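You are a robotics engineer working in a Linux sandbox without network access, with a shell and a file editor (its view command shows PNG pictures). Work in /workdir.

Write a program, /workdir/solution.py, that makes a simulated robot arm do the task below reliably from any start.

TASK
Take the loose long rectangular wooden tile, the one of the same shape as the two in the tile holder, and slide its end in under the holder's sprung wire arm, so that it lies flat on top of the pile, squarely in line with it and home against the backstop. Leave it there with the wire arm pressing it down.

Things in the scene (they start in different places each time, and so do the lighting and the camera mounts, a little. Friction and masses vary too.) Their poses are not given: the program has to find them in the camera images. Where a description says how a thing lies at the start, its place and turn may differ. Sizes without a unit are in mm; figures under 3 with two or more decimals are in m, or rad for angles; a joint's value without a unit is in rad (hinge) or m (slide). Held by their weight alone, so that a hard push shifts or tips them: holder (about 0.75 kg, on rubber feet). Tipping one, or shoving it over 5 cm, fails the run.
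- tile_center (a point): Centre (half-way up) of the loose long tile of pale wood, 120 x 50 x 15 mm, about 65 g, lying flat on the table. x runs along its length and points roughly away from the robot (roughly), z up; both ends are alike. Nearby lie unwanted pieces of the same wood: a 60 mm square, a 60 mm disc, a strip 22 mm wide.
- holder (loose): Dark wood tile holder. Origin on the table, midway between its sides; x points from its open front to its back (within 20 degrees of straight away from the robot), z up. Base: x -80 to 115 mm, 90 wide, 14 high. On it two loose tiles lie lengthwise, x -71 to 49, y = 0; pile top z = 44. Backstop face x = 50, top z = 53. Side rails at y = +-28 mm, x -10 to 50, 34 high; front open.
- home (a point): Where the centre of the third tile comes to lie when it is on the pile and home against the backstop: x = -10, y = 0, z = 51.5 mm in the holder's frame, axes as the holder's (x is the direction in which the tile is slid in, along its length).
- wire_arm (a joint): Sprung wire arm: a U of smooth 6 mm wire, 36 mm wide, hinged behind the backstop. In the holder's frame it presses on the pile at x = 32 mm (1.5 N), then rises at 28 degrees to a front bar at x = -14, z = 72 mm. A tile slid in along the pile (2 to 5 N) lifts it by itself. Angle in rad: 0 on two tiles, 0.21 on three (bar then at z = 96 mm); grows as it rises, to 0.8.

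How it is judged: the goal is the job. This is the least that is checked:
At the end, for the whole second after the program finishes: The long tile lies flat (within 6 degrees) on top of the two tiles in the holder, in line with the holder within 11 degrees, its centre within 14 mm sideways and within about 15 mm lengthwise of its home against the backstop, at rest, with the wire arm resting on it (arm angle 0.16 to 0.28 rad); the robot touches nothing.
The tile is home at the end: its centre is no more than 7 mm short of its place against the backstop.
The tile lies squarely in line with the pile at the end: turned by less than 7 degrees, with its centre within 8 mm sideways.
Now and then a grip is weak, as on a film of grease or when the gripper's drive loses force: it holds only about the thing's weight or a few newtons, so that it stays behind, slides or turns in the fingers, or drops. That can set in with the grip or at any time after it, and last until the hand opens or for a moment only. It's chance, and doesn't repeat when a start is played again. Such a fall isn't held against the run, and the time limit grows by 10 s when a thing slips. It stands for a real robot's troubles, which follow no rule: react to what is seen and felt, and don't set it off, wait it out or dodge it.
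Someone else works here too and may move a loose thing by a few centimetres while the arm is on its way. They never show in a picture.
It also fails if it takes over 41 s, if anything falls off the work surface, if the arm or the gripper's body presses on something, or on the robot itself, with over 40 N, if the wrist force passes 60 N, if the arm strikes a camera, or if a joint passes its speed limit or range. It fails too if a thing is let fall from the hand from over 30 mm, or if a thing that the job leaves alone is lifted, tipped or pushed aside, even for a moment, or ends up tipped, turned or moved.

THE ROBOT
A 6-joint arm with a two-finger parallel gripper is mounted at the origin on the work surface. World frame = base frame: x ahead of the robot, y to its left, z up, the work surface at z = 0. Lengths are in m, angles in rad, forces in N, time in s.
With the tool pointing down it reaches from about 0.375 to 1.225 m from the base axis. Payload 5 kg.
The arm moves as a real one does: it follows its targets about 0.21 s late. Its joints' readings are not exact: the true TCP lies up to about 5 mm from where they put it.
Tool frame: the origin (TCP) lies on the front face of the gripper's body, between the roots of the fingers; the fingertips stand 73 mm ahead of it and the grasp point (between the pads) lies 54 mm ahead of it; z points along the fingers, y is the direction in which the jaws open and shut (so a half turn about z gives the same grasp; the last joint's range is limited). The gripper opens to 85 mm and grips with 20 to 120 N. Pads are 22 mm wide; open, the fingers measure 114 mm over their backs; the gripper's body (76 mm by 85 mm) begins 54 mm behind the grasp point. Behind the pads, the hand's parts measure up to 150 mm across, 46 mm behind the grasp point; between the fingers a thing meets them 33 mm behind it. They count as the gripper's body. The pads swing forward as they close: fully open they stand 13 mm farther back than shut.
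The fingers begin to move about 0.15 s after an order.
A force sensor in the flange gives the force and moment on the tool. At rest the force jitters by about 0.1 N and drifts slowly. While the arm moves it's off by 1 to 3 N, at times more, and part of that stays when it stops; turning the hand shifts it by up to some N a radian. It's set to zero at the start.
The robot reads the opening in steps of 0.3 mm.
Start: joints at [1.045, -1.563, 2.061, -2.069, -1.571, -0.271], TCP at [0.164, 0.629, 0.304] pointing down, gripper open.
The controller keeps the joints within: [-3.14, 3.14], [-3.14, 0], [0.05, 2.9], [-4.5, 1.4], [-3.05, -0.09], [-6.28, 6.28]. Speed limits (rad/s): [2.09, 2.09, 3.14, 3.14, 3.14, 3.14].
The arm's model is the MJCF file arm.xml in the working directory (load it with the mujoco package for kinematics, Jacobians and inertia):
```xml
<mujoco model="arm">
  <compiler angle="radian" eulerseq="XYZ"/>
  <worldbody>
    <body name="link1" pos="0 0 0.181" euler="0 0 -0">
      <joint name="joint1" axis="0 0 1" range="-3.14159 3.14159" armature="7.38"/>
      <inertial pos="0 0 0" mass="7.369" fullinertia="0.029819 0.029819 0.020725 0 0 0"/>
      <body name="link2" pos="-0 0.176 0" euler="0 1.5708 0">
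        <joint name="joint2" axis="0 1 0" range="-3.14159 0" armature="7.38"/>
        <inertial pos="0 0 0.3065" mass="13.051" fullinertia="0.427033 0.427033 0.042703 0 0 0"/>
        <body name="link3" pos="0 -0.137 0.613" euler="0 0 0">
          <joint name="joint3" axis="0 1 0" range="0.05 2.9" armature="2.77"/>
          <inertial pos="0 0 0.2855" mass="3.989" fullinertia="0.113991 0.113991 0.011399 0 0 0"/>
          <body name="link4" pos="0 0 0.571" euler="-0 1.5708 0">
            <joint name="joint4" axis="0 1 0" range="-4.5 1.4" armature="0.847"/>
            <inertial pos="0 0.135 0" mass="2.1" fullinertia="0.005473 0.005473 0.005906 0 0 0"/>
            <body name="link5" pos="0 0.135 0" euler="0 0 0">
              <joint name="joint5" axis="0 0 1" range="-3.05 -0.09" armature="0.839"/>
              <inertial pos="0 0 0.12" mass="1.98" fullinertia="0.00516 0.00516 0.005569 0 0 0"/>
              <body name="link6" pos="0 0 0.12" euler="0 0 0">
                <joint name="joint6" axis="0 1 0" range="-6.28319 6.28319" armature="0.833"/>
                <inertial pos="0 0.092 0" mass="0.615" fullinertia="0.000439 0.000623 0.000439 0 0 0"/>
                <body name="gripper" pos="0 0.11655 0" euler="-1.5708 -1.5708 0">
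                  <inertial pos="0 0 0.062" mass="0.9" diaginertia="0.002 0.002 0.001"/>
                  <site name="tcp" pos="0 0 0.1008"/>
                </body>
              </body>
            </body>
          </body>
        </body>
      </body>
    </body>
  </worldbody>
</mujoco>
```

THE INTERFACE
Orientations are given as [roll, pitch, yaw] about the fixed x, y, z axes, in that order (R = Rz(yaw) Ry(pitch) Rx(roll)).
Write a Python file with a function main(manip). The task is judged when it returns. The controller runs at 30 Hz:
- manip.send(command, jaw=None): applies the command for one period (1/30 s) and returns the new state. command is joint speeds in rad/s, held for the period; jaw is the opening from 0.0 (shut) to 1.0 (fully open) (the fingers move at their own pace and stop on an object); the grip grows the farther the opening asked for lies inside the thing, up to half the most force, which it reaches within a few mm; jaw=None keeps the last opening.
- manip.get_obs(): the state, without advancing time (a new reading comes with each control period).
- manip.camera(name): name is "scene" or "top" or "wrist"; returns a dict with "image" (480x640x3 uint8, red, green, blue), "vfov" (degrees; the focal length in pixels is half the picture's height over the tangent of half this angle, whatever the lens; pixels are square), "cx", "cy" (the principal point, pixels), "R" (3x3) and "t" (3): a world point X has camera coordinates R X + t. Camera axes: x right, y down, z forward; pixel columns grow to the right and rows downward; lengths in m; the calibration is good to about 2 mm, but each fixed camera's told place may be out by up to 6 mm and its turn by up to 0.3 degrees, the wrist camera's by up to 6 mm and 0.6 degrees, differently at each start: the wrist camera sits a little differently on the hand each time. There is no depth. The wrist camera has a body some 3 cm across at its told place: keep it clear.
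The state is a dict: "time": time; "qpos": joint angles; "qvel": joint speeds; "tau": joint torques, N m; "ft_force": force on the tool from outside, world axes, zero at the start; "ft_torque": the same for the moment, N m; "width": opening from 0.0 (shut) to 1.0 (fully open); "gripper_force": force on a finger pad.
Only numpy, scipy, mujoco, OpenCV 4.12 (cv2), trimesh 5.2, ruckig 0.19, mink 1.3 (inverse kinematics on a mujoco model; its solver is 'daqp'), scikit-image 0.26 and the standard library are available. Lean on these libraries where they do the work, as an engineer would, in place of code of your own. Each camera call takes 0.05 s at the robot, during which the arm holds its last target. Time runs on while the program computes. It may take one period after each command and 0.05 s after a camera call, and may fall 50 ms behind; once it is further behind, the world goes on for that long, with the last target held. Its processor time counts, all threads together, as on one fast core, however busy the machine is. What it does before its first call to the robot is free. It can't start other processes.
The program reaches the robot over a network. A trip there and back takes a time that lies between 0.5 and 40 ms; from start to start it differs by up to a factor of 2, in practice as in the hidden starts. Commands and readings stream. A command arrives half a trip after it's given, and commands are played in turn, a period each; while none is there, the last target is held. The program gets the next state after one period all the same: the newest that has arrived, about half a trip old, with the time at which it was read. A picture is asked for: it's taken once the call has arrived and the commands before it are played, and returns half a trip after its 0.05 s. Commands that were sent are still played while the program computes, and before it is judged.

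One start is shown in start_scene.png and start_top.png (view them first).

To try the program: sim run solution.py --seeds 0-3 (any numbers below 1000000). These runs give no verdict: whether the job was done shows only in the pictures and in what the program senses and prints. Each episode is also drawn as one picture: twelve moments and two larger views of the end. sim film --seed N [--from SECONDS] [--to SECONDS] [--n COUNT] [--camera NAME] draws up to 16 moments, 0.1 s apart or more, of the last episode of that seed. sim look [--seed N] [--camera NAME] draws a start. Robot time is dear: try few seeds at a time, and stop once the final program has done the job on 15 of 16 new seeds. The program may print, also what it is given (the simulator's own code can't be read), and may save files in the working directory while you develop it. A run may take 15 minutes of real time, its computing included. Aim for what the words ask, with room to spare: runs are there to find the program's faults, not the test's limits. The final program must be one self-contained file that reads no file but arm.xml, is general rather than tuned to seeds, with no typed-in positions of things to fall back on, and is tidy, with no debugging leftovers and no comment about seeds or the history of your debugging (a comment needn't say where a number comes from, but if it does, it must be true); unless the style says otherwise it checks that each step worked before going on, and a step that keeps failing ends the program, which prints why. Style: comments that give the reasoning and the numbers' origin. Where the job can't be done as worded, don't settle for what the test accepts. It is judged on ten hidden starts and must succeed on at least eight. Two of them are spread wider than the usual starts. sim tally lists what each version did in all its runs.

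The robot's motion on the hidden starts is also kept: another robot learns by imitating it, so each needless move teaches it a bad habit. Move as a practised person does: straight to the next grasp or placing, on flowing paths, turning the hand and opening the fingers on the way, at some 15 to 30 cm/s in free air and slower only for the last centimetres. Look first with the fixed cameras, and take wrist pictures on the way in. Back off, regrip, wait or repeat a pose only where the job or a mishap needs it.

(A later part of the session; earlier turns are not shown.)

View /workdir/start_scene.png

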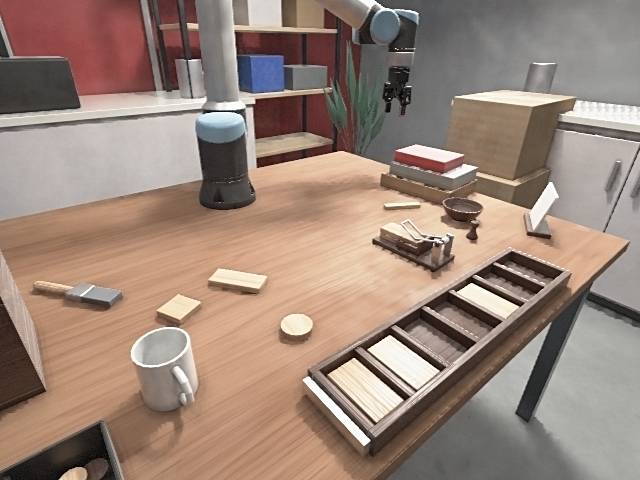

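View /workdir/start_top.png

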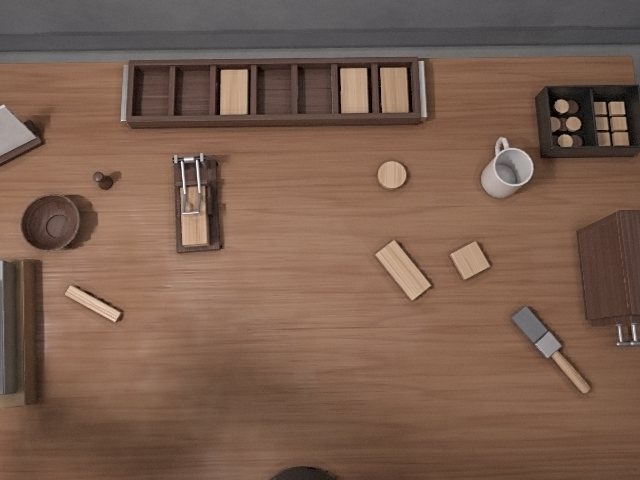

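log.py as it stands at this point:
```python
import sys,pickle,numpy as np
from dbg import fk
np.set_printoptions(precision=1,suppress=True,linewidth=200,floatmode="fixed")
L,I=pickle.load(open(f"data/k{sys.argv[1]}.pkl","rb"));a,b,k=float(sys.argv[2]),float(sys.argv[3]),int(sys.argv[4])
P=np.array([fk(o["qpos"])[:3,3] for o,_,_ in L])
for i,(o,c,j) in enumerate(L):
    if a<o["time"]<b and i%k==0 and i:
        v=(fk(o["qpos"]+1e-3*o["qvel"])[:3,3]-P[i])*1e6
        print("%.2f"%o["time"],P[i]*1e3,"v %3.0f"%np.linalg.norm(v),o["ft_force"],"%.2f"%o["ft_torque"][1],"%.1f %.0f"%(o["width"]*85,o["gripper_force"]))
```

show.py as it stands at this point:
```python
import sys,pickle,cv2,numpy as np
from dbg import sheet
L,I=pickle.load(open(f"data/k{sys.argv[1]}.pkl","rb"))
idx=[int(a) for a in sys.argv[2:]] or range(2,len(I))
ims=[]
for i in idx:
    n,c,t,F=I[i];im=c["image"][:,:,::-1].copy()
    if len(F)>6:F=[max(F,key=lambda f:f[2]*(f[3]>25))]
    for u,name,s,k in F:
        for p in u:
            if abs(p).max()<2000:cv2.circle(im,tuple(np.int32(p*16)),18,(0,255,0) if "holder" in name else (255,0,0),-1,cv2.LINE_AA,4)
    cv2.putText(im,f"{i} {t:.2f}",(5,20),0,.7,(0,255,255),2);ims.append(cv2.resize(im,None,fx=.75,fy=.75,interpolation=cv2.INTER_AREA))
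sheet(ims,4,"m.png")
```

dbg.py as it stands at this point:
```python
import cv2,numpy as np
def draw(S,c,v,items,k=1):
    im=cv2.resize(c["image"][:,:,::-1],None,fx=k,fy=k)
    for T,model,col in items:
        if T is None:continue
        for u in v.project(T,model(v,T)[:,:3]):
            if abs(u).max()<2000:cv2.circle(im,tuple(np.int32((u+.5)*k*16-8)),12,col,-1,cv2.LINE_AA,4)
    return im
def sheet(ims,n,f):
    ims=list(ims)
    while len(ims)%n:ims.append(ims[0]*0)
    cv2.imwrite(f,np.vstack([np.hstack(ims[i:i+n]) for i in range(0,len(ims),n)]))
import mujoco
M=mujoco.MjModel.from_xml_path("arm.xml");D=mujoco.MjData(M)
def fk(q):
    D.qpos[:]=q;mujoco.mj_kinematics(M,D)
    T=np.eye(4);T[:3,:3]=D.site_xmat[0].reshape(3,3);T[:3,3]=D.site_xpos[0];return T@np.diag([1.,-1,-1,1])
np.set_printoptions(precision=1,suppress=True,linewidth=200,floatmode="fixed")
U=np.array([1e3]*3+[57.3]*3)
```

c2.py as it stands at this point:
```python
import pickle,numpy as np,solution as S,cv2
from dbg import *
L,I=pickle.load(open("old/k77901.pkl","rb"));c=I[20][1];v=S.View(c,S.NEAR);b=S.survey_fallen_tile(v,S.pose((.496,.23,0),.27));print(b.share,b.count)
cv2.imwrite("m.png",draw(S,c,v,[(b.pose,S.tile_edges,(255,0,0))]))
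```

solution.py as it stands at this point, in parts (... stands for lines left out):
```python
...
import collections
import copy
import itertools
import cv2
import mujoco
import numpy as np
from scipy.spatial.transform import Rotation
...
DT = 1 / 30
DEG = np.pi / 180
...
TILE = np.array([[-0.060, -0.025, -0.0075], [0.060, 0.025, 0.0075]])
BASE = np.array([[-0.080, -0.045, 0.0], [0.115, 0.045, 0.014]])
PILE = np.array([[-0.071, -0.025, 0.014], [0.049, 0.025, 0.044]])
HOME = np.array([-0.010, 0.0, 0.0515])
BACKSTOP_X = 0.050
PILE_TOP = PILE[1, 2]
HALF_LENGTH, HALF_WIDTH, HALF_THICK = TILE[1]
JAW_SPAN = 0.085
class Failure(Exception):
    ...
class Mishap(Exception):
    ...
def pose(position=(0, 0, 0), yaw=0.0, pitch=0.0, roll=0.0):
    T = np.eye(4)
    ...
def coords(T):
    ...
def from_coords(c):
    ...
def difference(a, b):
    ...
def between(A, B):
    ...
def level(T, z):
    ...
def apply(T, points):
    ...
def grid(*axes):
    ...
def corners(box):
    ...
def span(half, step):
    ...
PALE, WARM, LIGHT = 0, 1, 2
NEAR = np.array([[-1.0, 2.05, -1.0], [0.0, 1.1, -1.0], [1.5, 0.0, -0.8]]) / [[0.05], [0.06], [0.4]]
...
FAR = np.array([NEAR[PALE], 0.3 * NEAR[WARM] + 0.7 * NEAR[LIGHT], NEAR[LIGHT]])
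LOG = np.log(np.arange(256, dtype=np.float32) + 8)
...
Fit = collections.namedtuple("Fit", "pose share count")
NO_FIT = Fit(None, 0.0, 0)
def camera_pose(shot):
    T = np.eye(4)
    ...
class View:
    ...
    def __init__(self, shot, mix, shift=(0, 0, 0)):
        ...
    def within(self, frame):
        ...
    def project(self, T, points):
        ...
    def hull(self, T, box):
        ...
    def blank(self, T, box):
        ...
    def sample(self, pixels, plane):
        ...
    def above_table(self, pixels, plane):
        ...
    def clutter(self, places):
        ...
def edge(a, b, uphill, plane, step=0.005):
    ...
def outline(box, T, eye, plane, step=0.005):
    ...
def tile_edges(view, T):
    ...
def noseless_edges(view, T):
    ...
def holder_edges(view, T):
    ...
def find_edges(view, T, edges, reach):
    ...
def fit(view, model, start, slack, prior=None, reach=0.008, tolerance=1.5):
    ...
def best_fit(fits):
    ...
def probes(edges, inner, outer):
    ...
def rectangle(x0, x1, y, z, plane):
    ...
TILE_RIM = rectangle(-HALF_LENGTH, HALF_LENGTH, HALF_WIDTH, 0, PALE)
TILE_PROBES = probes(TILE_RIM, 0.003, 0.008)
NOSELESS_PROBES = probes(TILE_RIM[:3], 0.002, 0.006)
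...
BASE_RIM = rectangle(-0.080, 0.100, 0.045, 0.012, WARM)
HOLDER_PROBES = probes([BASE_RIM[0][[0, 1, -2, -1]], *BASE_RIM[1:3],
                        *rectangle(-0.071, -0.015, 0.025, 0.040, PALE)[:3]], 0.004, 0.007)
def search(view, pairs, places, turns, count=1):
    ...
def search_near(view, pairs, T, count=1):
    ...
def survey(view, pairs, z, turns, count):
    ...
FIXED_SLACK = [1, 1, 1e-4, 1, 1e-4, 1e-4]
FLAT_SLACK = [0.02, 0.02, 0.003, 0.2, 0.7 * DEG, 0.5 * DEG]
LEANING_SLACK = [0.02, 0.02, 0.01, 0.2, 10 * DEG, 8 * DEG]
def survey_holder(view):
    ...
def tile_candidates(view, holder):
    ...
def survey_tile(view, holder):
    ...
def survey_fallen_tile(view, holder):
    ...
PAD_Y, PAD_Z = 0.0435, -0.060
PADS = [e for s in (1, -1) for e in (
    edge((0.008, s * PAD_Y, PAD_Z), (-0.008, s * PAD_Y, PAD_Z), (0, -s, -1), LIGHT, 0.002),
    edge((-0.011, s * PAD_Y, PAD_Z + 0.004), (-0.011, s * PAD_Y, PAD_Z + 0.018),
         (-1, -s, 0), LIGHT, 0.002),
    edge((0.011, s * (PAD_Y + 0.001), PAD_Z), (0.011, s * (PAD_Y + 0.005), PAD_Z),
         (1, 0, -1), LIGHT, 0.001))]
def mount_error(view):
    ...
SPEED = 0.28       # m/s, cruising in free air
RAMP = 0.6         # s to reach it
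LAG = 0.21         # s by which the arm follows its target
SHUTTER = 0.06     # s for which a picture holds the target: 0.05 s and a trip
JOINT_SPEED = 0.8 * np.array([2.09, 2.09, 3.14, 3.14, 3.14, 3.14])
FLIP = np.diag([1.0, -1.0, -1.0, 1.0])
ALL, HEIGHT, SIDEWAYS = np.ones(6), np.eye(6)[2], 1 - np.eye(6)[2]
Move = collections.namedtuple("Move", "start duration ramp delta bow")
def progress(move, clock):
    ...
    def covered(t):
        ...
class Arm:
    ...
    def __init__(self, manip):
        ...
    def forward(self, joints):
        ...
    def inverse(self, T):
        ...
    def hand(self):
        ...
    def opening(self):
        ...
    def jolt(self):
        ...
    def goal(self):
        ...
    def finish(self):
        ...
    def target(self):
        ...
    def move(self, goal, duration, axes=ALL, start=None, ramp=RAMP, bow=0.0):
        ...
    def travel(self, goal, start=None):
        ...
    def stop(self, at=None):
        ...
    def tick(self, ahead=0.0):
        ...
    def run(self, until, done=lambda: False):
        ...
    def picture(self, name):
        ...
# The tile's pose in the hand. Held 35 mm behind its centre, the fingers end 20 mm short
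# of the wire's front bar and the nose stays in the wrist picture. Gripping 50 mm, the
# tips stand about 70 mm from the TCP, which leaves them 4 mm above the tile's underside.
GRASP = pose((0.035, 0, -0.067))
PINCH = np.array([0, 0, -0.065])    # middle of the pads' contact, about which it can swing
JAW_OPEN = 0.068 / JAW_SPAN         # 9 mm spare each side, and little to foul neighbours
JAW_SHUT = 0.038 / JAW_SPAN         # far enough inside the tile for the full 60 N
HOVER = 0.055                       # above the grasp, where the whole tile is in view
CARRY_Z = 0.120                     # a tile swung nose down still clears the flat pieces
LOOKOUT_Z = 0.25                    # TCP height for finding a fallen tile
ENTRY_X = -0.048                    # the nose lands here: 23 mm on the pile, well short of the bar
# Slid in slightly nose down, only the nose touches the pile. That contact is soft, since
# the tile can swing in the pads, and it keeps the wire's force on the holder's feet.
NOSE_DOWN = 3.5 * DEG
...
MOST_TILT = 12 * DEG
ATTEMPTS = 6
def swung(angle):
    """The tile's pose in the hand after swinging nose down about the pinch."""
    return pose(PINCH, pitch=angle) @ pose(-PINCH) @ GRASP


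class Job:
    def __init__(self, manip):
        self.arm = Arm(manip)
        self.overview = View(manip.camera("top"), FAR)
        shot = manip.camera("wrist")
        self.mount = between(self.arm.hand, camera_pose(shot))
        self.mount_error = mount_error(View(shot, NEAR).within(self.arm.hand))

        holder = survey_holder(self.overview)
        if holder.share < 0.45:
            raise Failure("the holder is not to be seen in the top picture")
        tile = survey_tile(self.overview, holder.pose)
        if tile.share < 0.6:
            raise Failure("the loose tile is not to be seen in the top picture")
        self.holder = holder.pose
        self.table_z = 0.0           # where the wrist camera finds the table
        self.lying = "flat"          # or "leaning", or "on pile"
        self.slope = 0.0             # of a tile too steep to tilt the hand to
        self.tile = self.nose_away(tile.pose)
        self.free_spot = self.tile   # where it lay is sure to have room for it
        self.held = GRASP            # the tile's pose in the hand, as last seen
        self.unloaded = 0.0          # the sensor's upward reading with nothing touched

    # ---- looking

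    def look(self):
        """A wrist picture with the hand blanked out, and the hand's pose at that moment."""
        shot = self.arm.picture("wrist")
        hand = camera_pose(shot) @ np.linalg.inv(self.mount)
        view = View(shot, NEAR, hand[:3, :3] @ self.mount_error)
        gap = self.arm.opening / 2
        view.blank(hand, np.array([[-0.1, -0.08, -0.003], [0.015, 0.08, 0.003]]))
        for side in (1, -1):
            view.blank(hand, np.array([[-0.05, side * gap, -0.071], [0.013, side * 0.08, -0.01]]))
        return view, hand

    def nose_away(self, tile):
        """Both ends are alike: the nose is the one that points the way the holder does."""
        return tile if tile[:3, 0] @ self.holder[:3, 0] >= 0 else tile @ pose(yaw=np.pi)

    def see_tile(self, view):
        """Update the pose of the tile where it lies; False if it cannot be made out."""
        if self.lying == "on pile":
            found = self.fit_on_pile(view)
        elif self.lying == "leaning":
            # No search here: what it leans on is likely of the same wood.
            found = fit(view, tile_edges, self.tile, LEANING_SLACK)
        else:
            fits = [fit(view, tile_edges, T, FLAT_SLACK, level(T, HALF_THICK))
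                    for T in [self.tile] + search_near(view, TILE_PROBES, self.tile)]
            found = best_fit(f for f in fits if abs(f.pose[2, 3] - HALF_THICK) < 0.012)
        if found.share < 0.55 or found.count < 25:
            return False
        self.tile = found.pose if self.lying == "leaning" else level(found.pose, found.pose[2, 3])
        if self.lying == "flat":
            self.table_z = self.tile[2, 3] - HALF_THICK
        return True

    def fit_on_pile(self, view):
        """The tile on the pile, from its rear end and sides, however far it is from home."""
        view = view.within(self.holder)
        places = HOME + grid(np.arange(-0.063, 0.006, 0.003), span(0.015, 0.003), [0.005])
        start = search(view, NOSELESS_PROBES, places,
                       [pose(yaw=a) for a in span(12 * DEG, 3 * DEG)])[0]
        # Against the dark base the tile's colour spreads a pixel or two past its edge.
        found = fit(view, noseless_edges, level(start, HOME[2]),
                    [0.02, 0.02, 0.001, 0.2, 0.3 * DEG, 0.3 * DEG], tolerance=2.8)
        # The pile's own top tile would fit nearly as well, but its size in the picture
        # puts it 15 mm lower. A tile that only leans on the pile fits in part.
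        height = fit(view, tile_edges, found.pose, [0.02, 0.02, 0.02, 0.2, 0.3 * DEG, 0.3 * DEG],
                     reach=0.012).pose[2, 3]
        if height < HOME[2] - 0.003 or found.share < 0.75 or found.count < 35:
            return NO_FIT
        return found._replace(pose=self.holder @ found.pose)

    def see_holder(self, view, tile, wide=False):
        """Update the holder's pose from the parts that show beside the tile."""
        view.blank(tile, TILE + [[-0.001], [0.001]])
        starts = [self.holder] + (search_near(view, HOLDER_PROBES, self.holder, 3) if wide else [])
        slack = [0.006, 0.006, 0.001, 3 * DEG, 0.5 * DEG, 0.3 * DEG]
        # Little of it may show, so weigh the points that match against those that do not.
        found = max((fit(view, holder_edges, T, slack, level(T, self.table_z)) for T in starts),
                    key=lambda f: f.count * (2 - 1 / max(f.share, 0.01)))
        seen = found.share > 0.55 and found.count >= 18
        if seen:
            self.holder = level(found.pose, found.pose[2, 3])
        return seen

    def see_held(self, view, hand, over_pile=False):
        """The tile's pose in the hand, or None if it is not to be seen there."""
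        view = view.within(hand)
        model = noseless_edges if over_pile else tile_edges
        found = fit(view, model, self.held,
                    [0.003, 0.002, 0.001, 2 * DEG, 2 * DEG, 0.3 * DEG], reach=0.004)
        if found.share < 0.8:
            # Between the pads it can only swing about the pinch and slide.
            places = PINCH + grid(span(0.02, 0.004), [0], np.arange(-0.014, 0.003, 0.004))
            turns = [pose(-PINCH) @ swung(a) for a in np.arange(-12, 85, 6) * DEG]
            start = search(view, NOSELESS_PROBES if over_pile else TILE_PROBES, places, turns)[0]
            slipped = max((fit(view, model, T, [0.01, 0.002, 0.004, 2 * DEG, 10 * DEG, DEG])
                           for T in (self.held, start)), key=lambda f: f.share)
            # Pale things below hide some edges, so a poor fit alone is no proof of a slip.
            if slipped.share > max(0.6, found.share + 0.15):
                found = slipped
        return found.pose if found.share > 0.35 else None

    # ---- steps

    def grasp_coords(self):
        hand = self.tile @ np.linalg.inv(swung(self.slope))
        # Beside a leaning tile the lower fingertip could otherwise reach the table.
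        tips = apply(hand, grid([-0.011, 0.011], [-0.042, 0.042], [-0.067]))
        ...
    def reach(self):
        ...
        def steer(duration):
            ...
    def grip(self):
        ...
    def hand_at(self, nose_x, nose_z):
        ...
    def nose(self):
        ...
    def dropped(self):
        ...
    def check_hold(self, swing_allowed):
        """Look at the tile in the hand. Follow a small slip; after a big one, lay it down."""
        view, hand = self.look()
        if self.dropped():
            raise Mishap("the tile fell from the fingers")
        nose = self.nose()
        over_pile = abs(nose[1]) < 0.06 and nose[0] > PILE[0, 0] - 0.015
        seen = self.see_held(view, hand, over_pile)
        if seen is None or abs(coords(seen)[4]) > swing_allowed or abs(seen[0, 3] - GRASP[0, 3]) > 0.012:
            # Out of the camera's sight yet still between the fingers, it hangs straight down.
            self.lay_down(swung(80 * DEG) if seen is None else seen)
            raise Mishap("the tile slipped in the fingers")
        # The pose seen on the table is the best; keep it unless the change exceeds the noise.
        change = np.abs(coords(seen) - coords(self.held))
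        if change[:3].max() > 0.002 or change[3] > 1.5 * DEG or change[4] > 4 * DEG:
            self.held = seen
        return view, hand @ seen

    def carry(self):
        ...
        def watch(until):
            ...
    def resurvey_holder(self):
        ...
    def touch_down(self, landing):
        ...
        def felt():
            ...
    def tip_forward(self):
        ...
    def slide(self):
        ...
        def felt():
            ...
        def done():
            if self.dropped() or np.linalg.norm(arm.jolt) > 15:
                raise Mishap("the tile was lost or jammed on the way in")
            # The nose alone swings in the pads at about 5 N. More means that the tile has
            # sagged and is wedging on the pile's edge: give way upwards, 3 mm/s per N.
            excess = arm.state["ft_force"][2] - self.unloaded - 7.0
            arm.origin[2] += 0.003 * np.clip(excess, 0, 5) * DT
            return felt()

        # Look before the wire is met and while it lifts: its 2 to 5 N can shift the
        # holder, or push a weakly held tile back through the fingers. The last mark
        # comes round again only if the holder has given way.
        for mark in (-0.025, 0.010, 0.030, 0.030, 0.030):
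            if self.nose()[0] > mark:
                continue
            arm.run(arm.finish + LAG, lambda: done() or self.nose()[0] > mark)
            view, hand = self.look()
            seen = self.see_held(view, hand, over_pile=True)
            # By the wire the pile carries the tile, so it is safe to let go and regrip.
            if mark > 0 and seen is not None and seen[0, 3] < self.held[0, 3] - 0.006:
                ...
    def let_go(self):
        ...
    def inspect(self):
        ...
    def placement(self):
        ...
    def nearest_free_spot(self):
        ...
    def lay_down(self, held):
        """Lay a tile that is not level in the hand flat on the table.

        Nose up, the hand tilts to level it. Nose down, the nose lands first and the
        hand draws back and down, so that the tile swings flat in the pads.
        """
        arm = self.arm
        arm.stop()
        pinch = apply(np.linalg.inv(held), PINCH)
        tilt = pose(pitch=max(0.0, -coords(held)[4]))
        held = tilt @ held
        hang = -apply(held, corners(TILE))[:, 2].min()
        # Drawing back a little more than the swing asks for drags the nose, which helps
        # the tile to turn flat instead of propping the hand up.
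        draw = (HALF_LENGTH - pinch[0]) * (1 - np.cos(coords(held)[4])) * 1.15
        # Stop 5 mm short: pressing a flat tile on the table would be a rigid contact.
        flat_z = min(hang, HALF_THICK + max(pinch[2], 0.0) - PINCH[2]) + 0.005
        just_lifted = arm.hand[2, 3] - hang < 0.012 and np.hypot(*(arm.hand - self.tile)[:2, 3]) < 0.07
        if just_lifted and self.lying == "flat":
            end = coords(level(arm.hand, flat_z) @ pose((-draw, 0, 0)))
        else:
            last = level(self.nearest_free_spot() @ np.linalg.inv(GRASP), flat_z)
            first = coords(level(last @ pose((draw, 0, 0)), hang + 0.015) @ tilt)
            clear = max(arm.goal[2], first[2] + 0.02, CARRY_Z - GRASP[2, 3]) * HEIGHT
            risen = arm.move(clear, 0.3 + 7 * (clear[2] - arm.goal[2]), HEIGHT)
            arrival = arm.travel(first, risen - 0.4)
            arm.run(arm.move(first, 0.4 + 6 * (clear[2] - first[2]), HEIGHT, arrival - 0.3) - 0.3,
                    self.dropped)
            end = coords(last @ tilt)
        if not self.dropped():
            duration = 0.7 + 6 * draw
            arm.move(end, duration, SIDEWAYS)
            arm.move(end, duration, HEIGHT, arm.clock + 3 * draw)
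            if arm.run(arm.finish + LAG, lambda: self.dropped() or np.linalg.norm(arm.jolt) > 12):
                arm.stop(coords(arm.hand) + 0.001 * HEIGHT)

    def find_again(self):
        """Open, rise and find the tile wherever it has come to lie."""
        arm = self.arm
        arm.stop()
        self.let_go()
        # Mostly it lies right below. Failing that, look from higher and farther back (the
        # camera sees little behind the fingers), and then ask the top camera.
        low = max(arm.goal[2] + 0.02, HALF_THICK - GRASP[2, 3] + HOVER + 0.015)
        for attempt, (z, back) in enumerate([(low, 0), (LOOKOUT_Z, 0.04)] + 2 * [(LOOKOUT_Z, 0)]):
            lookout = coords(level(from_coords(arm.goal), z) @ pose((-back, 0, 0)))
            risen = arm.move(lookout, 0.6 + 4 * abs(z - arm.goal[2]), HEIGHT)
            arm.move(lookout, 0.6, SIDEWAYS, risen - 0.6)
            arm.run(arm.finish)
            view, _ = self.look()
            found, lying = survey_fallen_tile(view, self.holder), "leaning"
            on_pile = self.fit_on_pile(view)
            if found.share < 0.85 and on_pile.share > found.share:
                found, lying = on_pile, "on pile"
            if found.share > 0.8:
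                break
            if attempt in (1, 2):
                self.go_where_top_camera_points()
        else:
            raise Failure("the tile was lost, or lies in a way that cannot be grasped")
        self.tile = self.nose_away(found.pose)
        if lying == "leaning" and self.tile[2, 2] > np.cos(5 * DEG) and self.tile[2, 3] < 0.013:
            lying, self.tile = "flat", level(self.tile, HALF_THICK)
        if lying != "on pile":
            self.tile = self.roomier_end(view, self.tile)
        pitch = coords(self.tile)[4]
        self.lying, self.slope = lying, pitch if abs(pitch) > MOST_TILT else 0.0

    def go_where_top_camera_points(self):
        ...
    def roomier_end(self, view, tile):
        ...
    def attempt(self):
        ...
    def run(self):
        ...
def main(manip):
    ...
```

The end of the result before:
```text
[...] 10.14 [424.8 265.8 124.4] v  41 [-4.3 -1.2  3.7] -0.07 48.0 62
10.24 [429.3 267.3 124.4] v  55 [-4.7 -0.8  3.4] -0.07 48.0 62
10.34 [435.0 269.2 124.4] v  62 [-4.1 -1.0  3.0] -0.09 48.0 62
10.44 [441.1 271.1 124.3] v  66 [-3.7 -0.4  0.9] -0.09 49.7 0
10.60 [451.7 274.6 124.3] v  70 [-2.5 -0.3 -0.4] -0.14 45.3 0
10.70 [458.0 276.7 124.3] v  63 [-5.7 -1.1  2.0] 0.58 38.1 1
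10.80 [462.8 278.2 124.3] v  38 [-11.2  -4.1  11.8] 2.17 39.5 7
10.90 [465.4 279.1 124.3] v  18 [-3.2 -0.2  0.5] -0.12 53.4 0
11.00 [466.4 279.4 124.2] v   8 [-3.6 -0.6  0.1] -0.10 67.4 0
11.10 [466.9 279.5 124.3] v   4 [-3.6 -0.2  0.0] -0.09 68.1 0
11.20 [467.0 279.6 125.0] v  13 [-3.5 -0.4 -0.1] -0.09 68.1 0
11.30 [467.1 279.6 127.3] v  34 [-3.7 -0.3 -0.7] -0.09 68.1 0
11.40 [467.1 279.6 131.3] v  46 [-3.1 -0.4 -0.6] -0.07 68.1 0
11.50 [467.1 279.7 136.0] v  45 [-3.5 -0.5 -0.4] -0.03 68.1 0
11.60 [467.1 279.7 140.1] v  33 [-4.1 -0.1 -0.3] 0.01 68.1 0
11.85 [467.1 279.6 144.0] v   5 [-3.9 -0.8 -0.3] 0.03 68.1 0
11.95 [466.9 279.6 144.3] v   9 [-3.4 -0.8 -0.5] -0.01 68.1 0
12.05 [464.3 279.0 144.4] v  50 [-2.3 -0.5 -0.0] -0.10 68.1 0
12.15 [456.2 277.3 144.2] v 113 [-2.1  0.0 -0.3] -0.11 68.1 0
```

```bash
cd /workdir; sim film --seed 6 --from 6.6 --to 8.4 --n 16;  python log.py 34894 6.5 8.5 2; python show.py 34894 7 8; cp m.png m2.png; python show.py 86125 8 9 20 21;python -c "
import cv2,numpy as np
cv2.imwrite('m.png',np.vstack([cv2.imread('m2.png'),cv2.imread('m.png')]))"; cp data/k86125.pkl data/k1.pkl;cp data/k34894.pkl data/k2.pkl
cat > c2.py <<'E'
import pickle,numpy as np,cv2,solution as S
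from dbg import sheet
L,I=pickle.load(open("data/k86125.pkl","rb"));ims=[]
for i in(6,9,20):
    c=I[i][1];v=S.View(c,S.NEAR);x=v.planes[...,0];im=cv2.cvtColor(np.uint8(np.clip(100+(x-np.median(x))*45,0,255)),8)
    im=cv2.resize(im[:440,180:420],None,fx=2.5,fy=2.5)
    for p in I[i][3][0][0]:cv2.circle(im,tuple(np.int32((p+.5-[180,0])*2.5)),2,(0,0,255),-1)
    ims.append(im)
sheet(ims,3,"m2.png")
E
python c2.py
```

View /workdir/m.png

View /workdir/m2.png

View /workdir/pics/part_2_6.png

```text
picture: /workdir/pics/part_2_6.png
6.57 [ 521.7 -174.8  180.4] v 164 [ 2.1 -5.6 -0.2] -0.09 48.0 62
6.63 [ 519.7 -163.1  183.4] v 203 [ 1.3 -5.6 -0.9] -0.05 48.0 62
6.70 [ 517.3 -148.7  185.1] v 233 [ 2.2 -4.2 -0.9] -0.09 49.7 1
6.77 [ 514.6 -132.7  186.0] v 254 [ 2.8 -4.0 -1.0] -0.16 49.7 1
6.83 [ 511.7 -115.6  186.5] v 266 [ 2.9 -4.1 -0.2] -0.14 49.7 1
6.90 [508.7 -97.9 186.7] v 276 [-0.9 -5.8 -0.6] 0.67 48.7 37
7.02 [503.2 -65.6 186.9] v 245 [ 1.2 -1.9 -0.1] -0.06 48.0 62
7.08 [500.7 -52.7 187.0] v 150 [ 0.6 -2.1 -0.5] -0.02 48.0 62
7.15 [500.1 -45.4 187.7] v  78 [ 0.9 -2.9 -0.7] 0.02 48.0 62
7.22 [502.3 -42.2 189.2] v  66 [ 0.4 -2.9 -0.9] 0.07 48.0 62
7.28 [507.8 -42.3 191.0] v 116 [ 0.5 -3.2 -0.4] 0.07 48.0 62
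7.35 [516.9 -44.9 192.8] v 172 [-0.3 -2.9  0.1] 0.07 48.0 62
7.42 [529.1 -49.3 194.1] v 216 [ 1.0 -2.1  0.0] 0.00 48.0 62
7.48 [543.3 -54.8 194.9] v 236 [ 2.1 -4.9 -0.7] -0.06 48.0 62
7.55 [557.6 -60.5 195.3] v 224 [ 1.5 -4.1 -0.7] -0.14 48.0 62
7.62 [570.5 -65.8 194.9] v 191 [ 2.3 -4.4 -0.8] -0.20 48.0 62
7.68 [580.8 -70.0 193.5] v 144 [ 2.9 -3.5 -0.2] -0.21 48.0 62
7.75 [587.9 -72.8 190.8] v 102 [ 2.8 -4.2 -0.1] -0.21 48.0 62
7.82 [592.3 -74.6 187.1] v  77 [ 2.5 -3.7 -0.2] -0.16 48.0 62
7.88 [594.4 -75.7 183.2] v  59 [ 2.1 -3.5  0.3] -0.12 48.0 62
7.95 [594.9 -76.2 180.1] v  42 [ 2.1 -3.8 -0.0] -0.11 48.0 62
8.02 [593.9 -76.5 177.9] v  36 [ 2.6 -3.6 -0.6] -0.12 48.0 62
8.08 [591.5 -76.7 176.6] v  49 [ 2.3 -3.9 -0.5] -0.12 48.0 62
8.15 [587.6 -76.8 175.6] v  69 [ 2.2 -3.7  0.1] -0.13 48.0 62
8.22 [582.2 -77.0 174.5] v  93 [ 2.7 -3.7 -0.1] -0.14 48.0 62
8.28 [575.5 -77.1 172.6] v 116 [ 2.1 -3.4 -0.1] -0.12 48.0 62
8.35 [567.8 -77.3 169.6] v 133 [ 2.5 -4.0  0.7] -0.10 48.0 62
```

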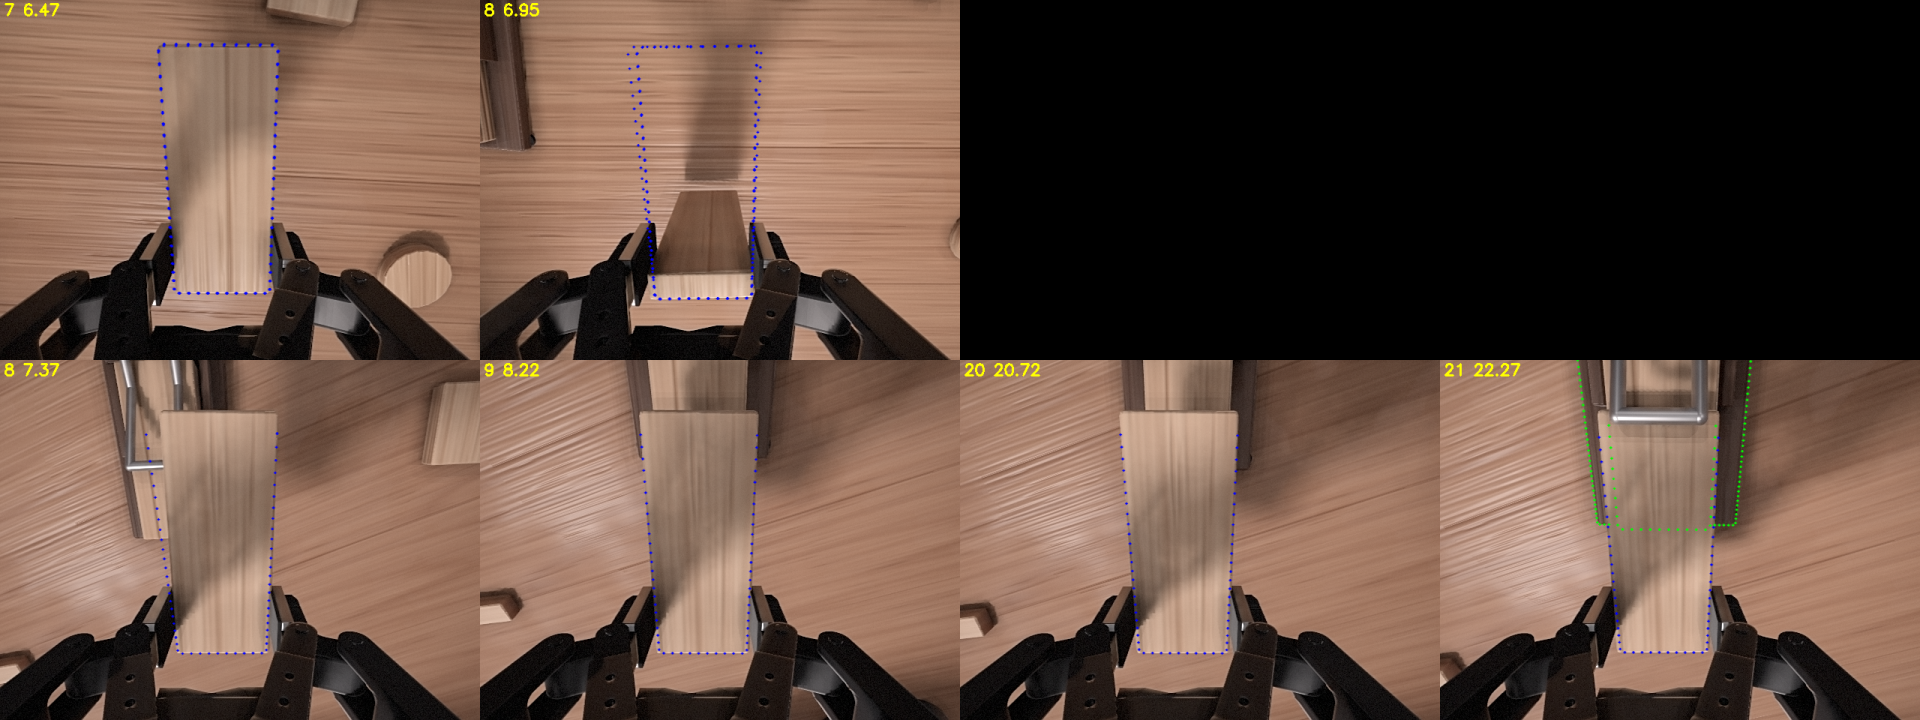

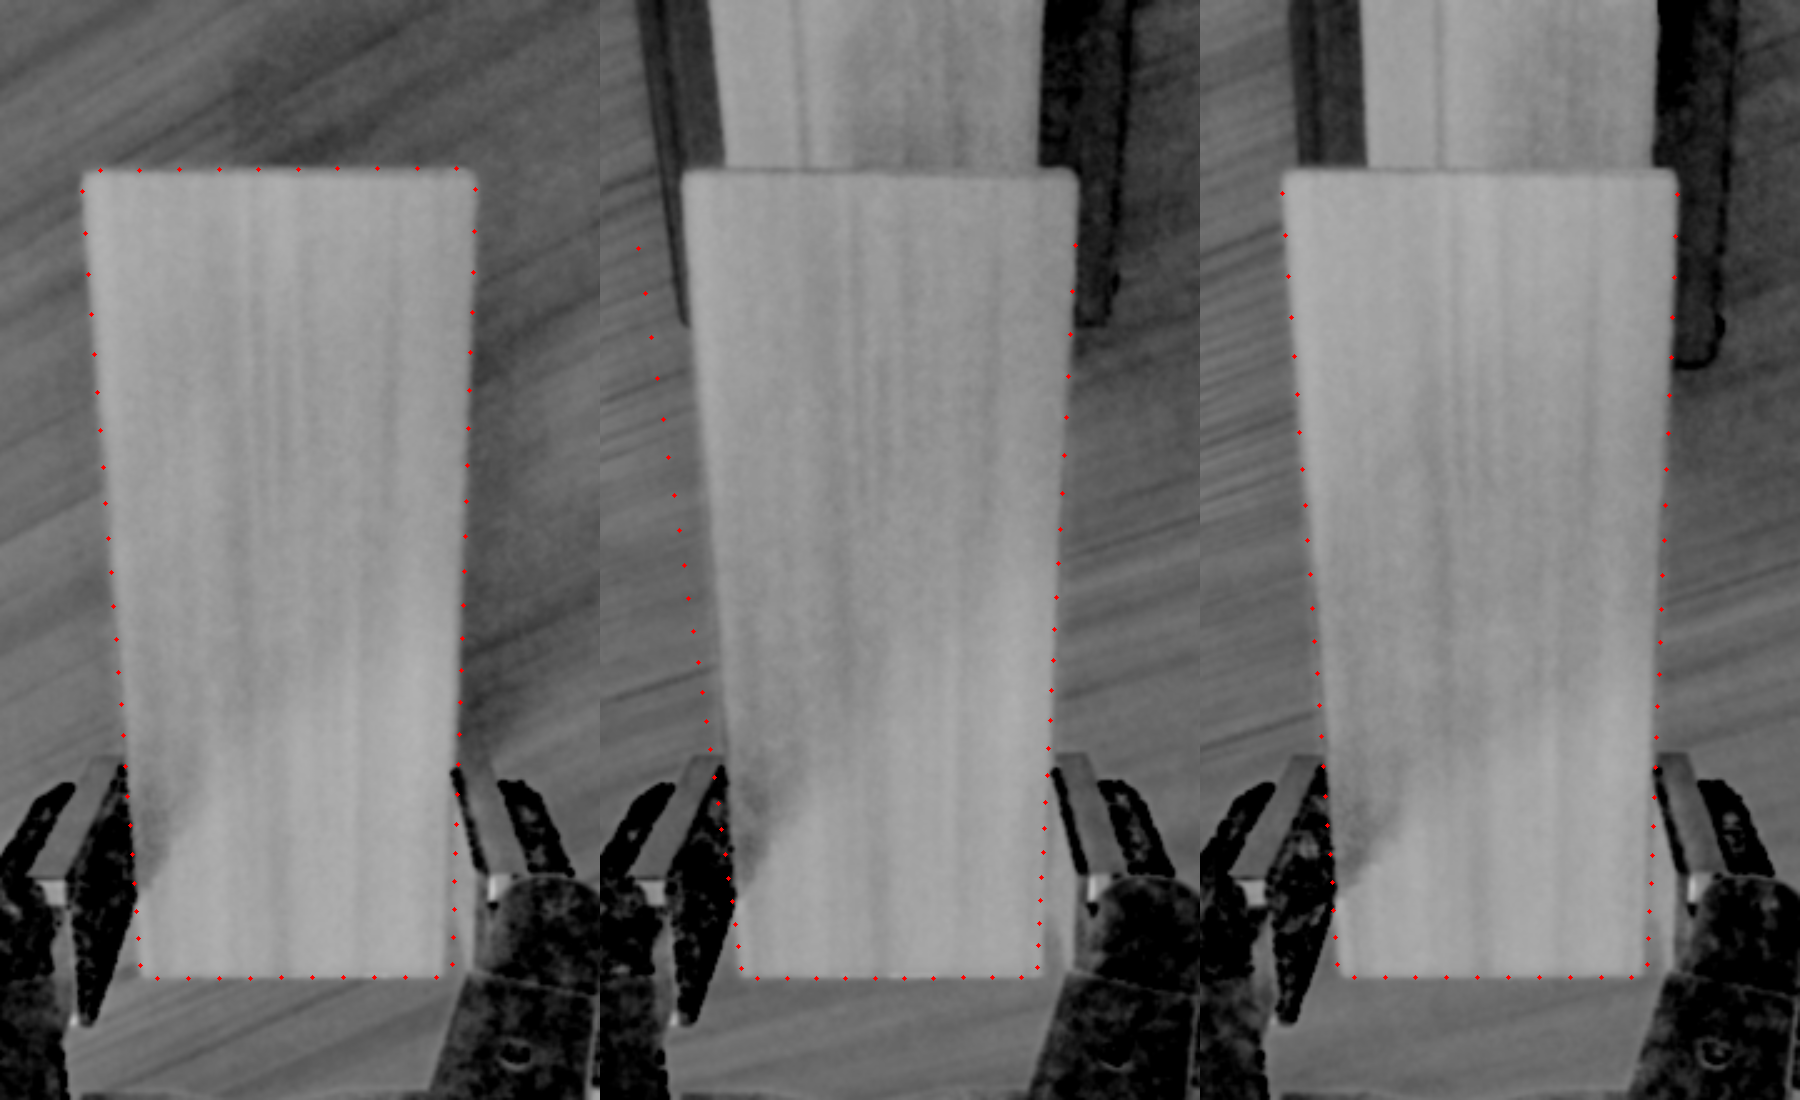

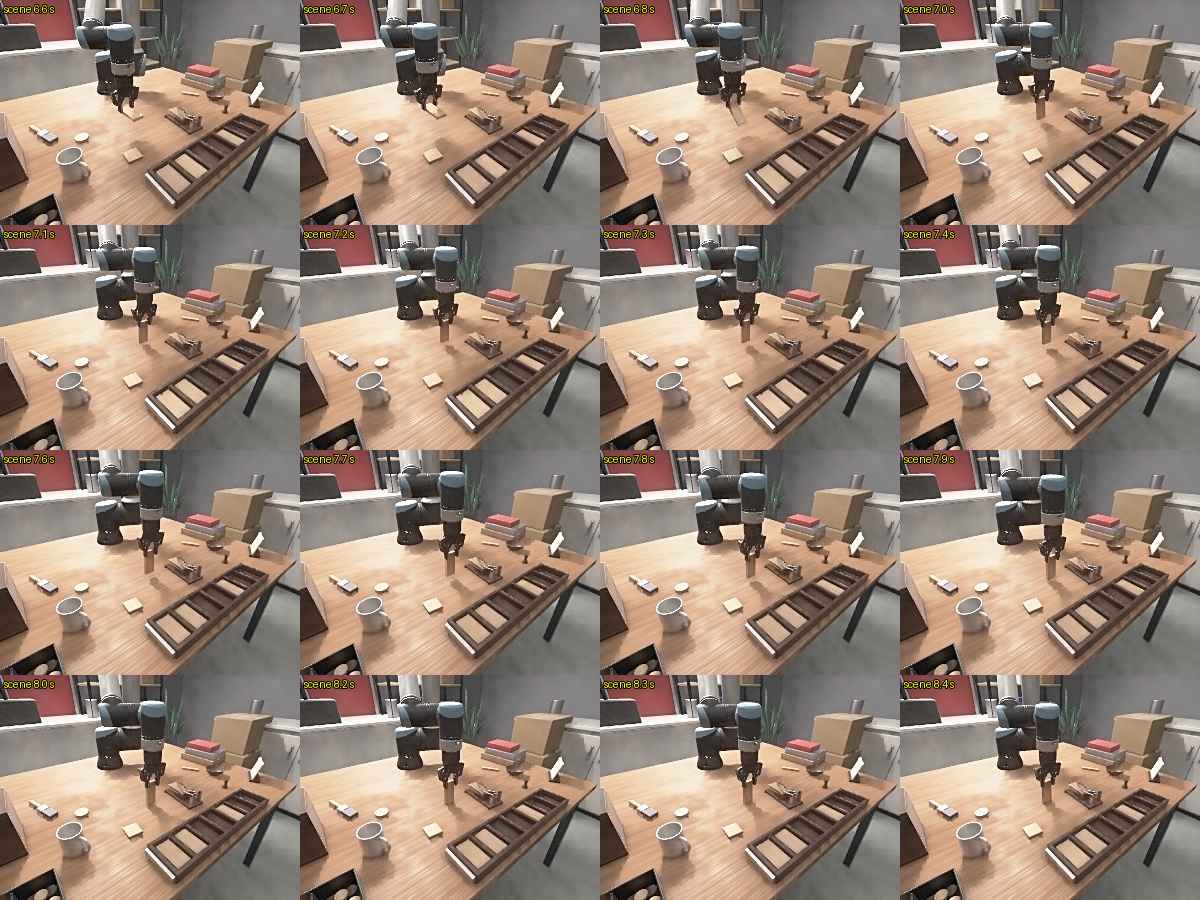

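```bash
cd /workdir; python - <<'E'
s=open("solution.py").read()
def rep(a,b):
    global s
    assert s.count(a)==1,(s.count(a),a)
    s=s.replace(a,b)
def block(a,b,new):
    i=s.index(a);rep(s[i:s.index(b,i)],new)
block("    def see_held(","    # ---- steps",'''    def see_held(self, view, hand):
        """The tile's pose in the hand, or None if it is not to be seen there.

        In the air it can only swing nose down about the pinch and slide a little, so the
        fit is made about the pinch.
        """
        view = view.within(hand)
        pinch = apply(np.linalg.inv(self.held), PINCH)
        before = self.held @ pose(pinch)

        def model(view, T):
            return outline(TILE - pinch, T, view.eye, PALE)

        found = fit(view, model, before, [0.001, 0.001, 0.0005, DEG, DEG, 0.3 * DEG], reach=0.003)
        if found.share < 0.8:
            places = PINCH + grid(span(0.008, 0.004), [0], [-0.008, -0.004, 0])
            turns = [pose(-PINCH) @ swung(a) for a in np.arange(0, 85, 6) * DEG]
            start = search(view, TILE_PROBES, places, turns)[0] @ pose(pinch)
            slack = [0.003, 0.001, 0.002, DEG, 10 * DEG, 0.3 * DEG]
            slipped = max((fit(view, model, T, slack, reach=0.006) for T in (before, start)),
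                          key=lambda f: f.share)
            # Pale things below hide some edges, so a poor fit alone is no proof of a slip.
            nose_fell = coords(slipped.pose)[4] > coords(before)[4] + 2 * DEG
            if nose_fell and slipped.share > max(0.6, found.share + 0.15):
                found = slipped
        return found.pose @ pose(-pinch) if found.share > 0.4 else None

    def slid_back(self, view, hand):
        """How far the tile has been pushed back through the fingers, from its rear end."""
        found = fit(view.within(hand), noseless_edges, self.held,
                    [0.02, 0.0005, 0.0003, 0.5 * DEG, 0.5 * DEG, 0.3 * DEG], reach=0.014)
        return self.held[0, 3] - found.pose[0, 3]

''')
block("        nose = self.nose()\n        over_pile","        # The pose seen on the table",'''        seen = self.see_held(view, hand)
        if seen is None or coords(seen)[4] > swing_allowed:
            # It may still be swinging: see where it comes to rest. If it cannot be made
            # out yet is still between the fingers, it hangs straight down.
            self.arm.stop()
            self.arm.run(self.arm.clock + 0.3, self.dropped)
            if not self.dropped():
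                seen = self.see_held(*self.look())
                self.lay_down(swung(85 * DEG) if seen is None else seen)
            raise Mishap("the tile slipped in the fingers")
''')
rep('''            seen = self.see_held(view, hand, over_pile=True)
''','')
rep("if mark > 0 and seen is not None and seen[0, 3] < self.held[0, 3] - 0.006:","if mark > 0 and self.slid_back(view, hand) > 0.006:")
rep('''        # Stop 5 mm short: pressing a flat tile on the table would be a rigid contact.
        flat_z = min(hang, HALF_THICK + max(pinch[2], 0.0) - PINCH[2]) + 0.005
''','''        # Stop short, as pressing a flat tile on the table would be a rigid contact: by 5 mm
        # if it is level, else with the tips above a tile that may have fallen out meanwhile.
        flat_z = min(hang + 0.005, HALF_THICK + max(pinch[2], 0.0) - PINCH[2] + 0.013)
''')
block("        if not self.dropped():\n            duration","    def find_again",'''        if self.dropped():
            return
        if coords(held)[4] > 55 * DEG and arm.state["gripper_force"] > 20:
            # On end it props the hand up rigidly, unless it can give in the pads.
            arm.jaw = JAW_EASY
        duration = 0.7 + 8 * draw
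        arm.move(end, duration, SIDEWAYS)
        arm.move(end, duration, HEIGHT, arm.clock + 3 * draw)
        if arm.run(arm.finish + LAG, lambda: self.dropped() or np.linalg.norm(arm.jolt) > 30):
            arm.stop(coords(arm.hand) + 0.002 * HEIGHT)

''')
rep("HOVER = 0.055 ","JAW_EASY = 0.0495 / JAW_SPAN        # 0.5 mm inside: measured to grip with about 10 N\nHOVER = 0.055 ")
open("solution.py","w").write(s)
E
cat > t3.py <<'E'
import pickle,glob,time,numpy as np,solution as S
from dbg import *
for f in sorted(glob.glob("old/k*.pkl"))+["data/k1.pkl","data/k2.pkl"]:
    if "kR" in f:continue
    L,I=pickle.load(open(f,"rb"))
    class R:
        j=0
        def get_obs(s):return s.o
        def send(s,c,jaw=None):return s.o
        def camera(s,n):return I[s.j][1] if s.j else I[n=="wrist"][1]
    r=R();r.o=L[0][0];j=S.Job(r);out=[];was=False
    for i,(n,c,tt,_) in enumerate(I):
        o=min(L,key=lambda l:abs(l[0]["time"]-tt))[0];closed=.54<o["width"]<.6
        if n=="wrist" and closed:
            r.j=i;j.arm.state=r.o=o;v,h=j.look()
            if not was:j.held=S.fit(v.within(h),S.tile_edges,S.GRASP,[.003,.005,.001,.05,.009,.005],reach=.005).pose;out.append("|")
            else:
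                a=j.see_held(v,h);out.append(f"{i}:None" if a is None else "%d:(%.0f,%.0f,%.0f° b%.0f)"%(i,*((S.coords(a)-S.coords(j.held))*U)[[0,2,4]],j.slid_back(v,h)*1e3))
        was=closed
    print(f," ".join(out).replace("-0,","0,").replace("-0°","0°").replace("b-0","b0"))
E
python t3.py
```

```text
old/k3266.pkl | 6:(0,0,0° b0) 7:(0,0,0° b0) 8:(0,0,0° b0) 9:(0,0,0° b0) 10:(0,0,0° b0) 11:(0,0,0° b0) 12:(0,0,-1° b0) 13:(0,0,-1° b0) 14:(0,0,-1° b0)
old/k34894.pkl | 6:(0,0,1° b0) 7:(0,-1,1° b0) 8:(0,-1,1° b0) 9:(0,-1,1° b0) 10:(0,0,1° b0) | | 19:(0,0,0° b0) 20:(0,0,1° b0) 21:(0,-1,1° b0) 22:(0,0,-1° b0) 23:(0,1,-1° b0) 24:(0,1,-1° b0)
old/k36864.pkl | 6:(0,0,0° b0) 7:(0,0,0° b0) 8:(0,0,0° b0) 9:(0,0,0° b0) 10:(0,0,0° b0) 11:(0,0,0° b0) 12:(0,0,-1° b0) 13:(0,1,-1° b0) 14:(0,1,-1° b0)
old/k5246.pkl | 7:(0,0,0° b0) 8:(0,-1,1° b0) 9:(0,-1,1° b0) 10:(0,0,0° b0) 11:(0,0,0° b-1) 12:(0,1,-1° b0) 13:(0,1,-1° b0) 14:(0,1,-1° b-1)
old/k56473.pkl | 6:(0,0,0° b0) 7:(0,-1,1° b0) 8:(0,-1,0° b0) 9:(0,0,0° b0) 10:(0,-1,1° b0) 11:(0,0,0° b0) 12:(-1,0,-1° b0) 13:(0,1,-1° b0) 14:(0,0,-1° b0)
old/k73048.pkl | 7:(0,0,0° b0) 8:(0,-1,1° b0) 9:(0,-1,1° b0) 10:(0,0,1° b0) 11:(0,0,0° b0) | | 21:(0,0,0° b0) 22:(0,-1,0° b0) 23:(0,0,0° b0) 24:(0,0,-1° b-1) 25:(0,1,-1° b-1) 26:(0,1,-1° b-1)
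old/k77901.pkl | 6:(0,0,0° b0) 7:(0,-1,0° b0) 8:(0,0,0° b0) 9:(0,0,0° b-1) 10:(0,0,0° b-1) 11:(0,0,0° b-1) 12:(0,1,-1° b-1) 13:(1,1,-1° b-1) 14:(1,1,-1° b-1)
old/k79732.pkl | 6:(0,0,0° b0) 7:(0,-1,1° b0) 8:(-33,-37,75° b5) | 13:(0,0,0° b0) 14:(0,-1,1° b0) 15:(0,-1,1° b0) 16:(0,0,0° b0) 17:(0,0,-1° b0) 18:(0,0,-1° b0) 19:(0,0,-1° b0)
old/k86125.pkl | 6:(0,0,0° b0) 7:(0,-1,1° b0) 8:(0,0,0° b0) 9:(0,0,0° b0) 10:(0,1,-1° b0) 11:(0,1,-1° b0) 12:(0,0,0° b3) | 17:(0,1,-1° b0)
old/k92657.pkl | 7:(0,0,0° b0) 8:(-1,-5,6° b0) 9:(-1,-5,6° b0) 10:(-1,-5,6° b0) 11:(0,-5,6° b0) 12:(-1,-5,5° b0) 13:(-1,-4,4° b0)
old/k99872.pkl | 6:(-1,-4,5° b1) 7:(-1,-5,6° b1) 8:(0,-5,6° b1) 9:(-1,-5,5° b1) 10:(-1,-4,4° b1) 11:(-1,-4,5° b1) 12:(-1,0,1° b1)
data/k1.pkl | 6:(0,0,0° b0) 7:(0,-1,1° b0) 8:(0,0,0° b0) 9:(-1,0,0° b0) | | 18:(0,0,0° b0) 19:(0,-1,0° b0) 20:(0,-1,0° b0) 21:(0,1,-1° b0) 22:(0,1,-1° b0) 23:(0,1,-1° b0)
data/k2.pkl | 6:(0,0,1° b0) 7:(0,-1,1° b0) 8:None
```

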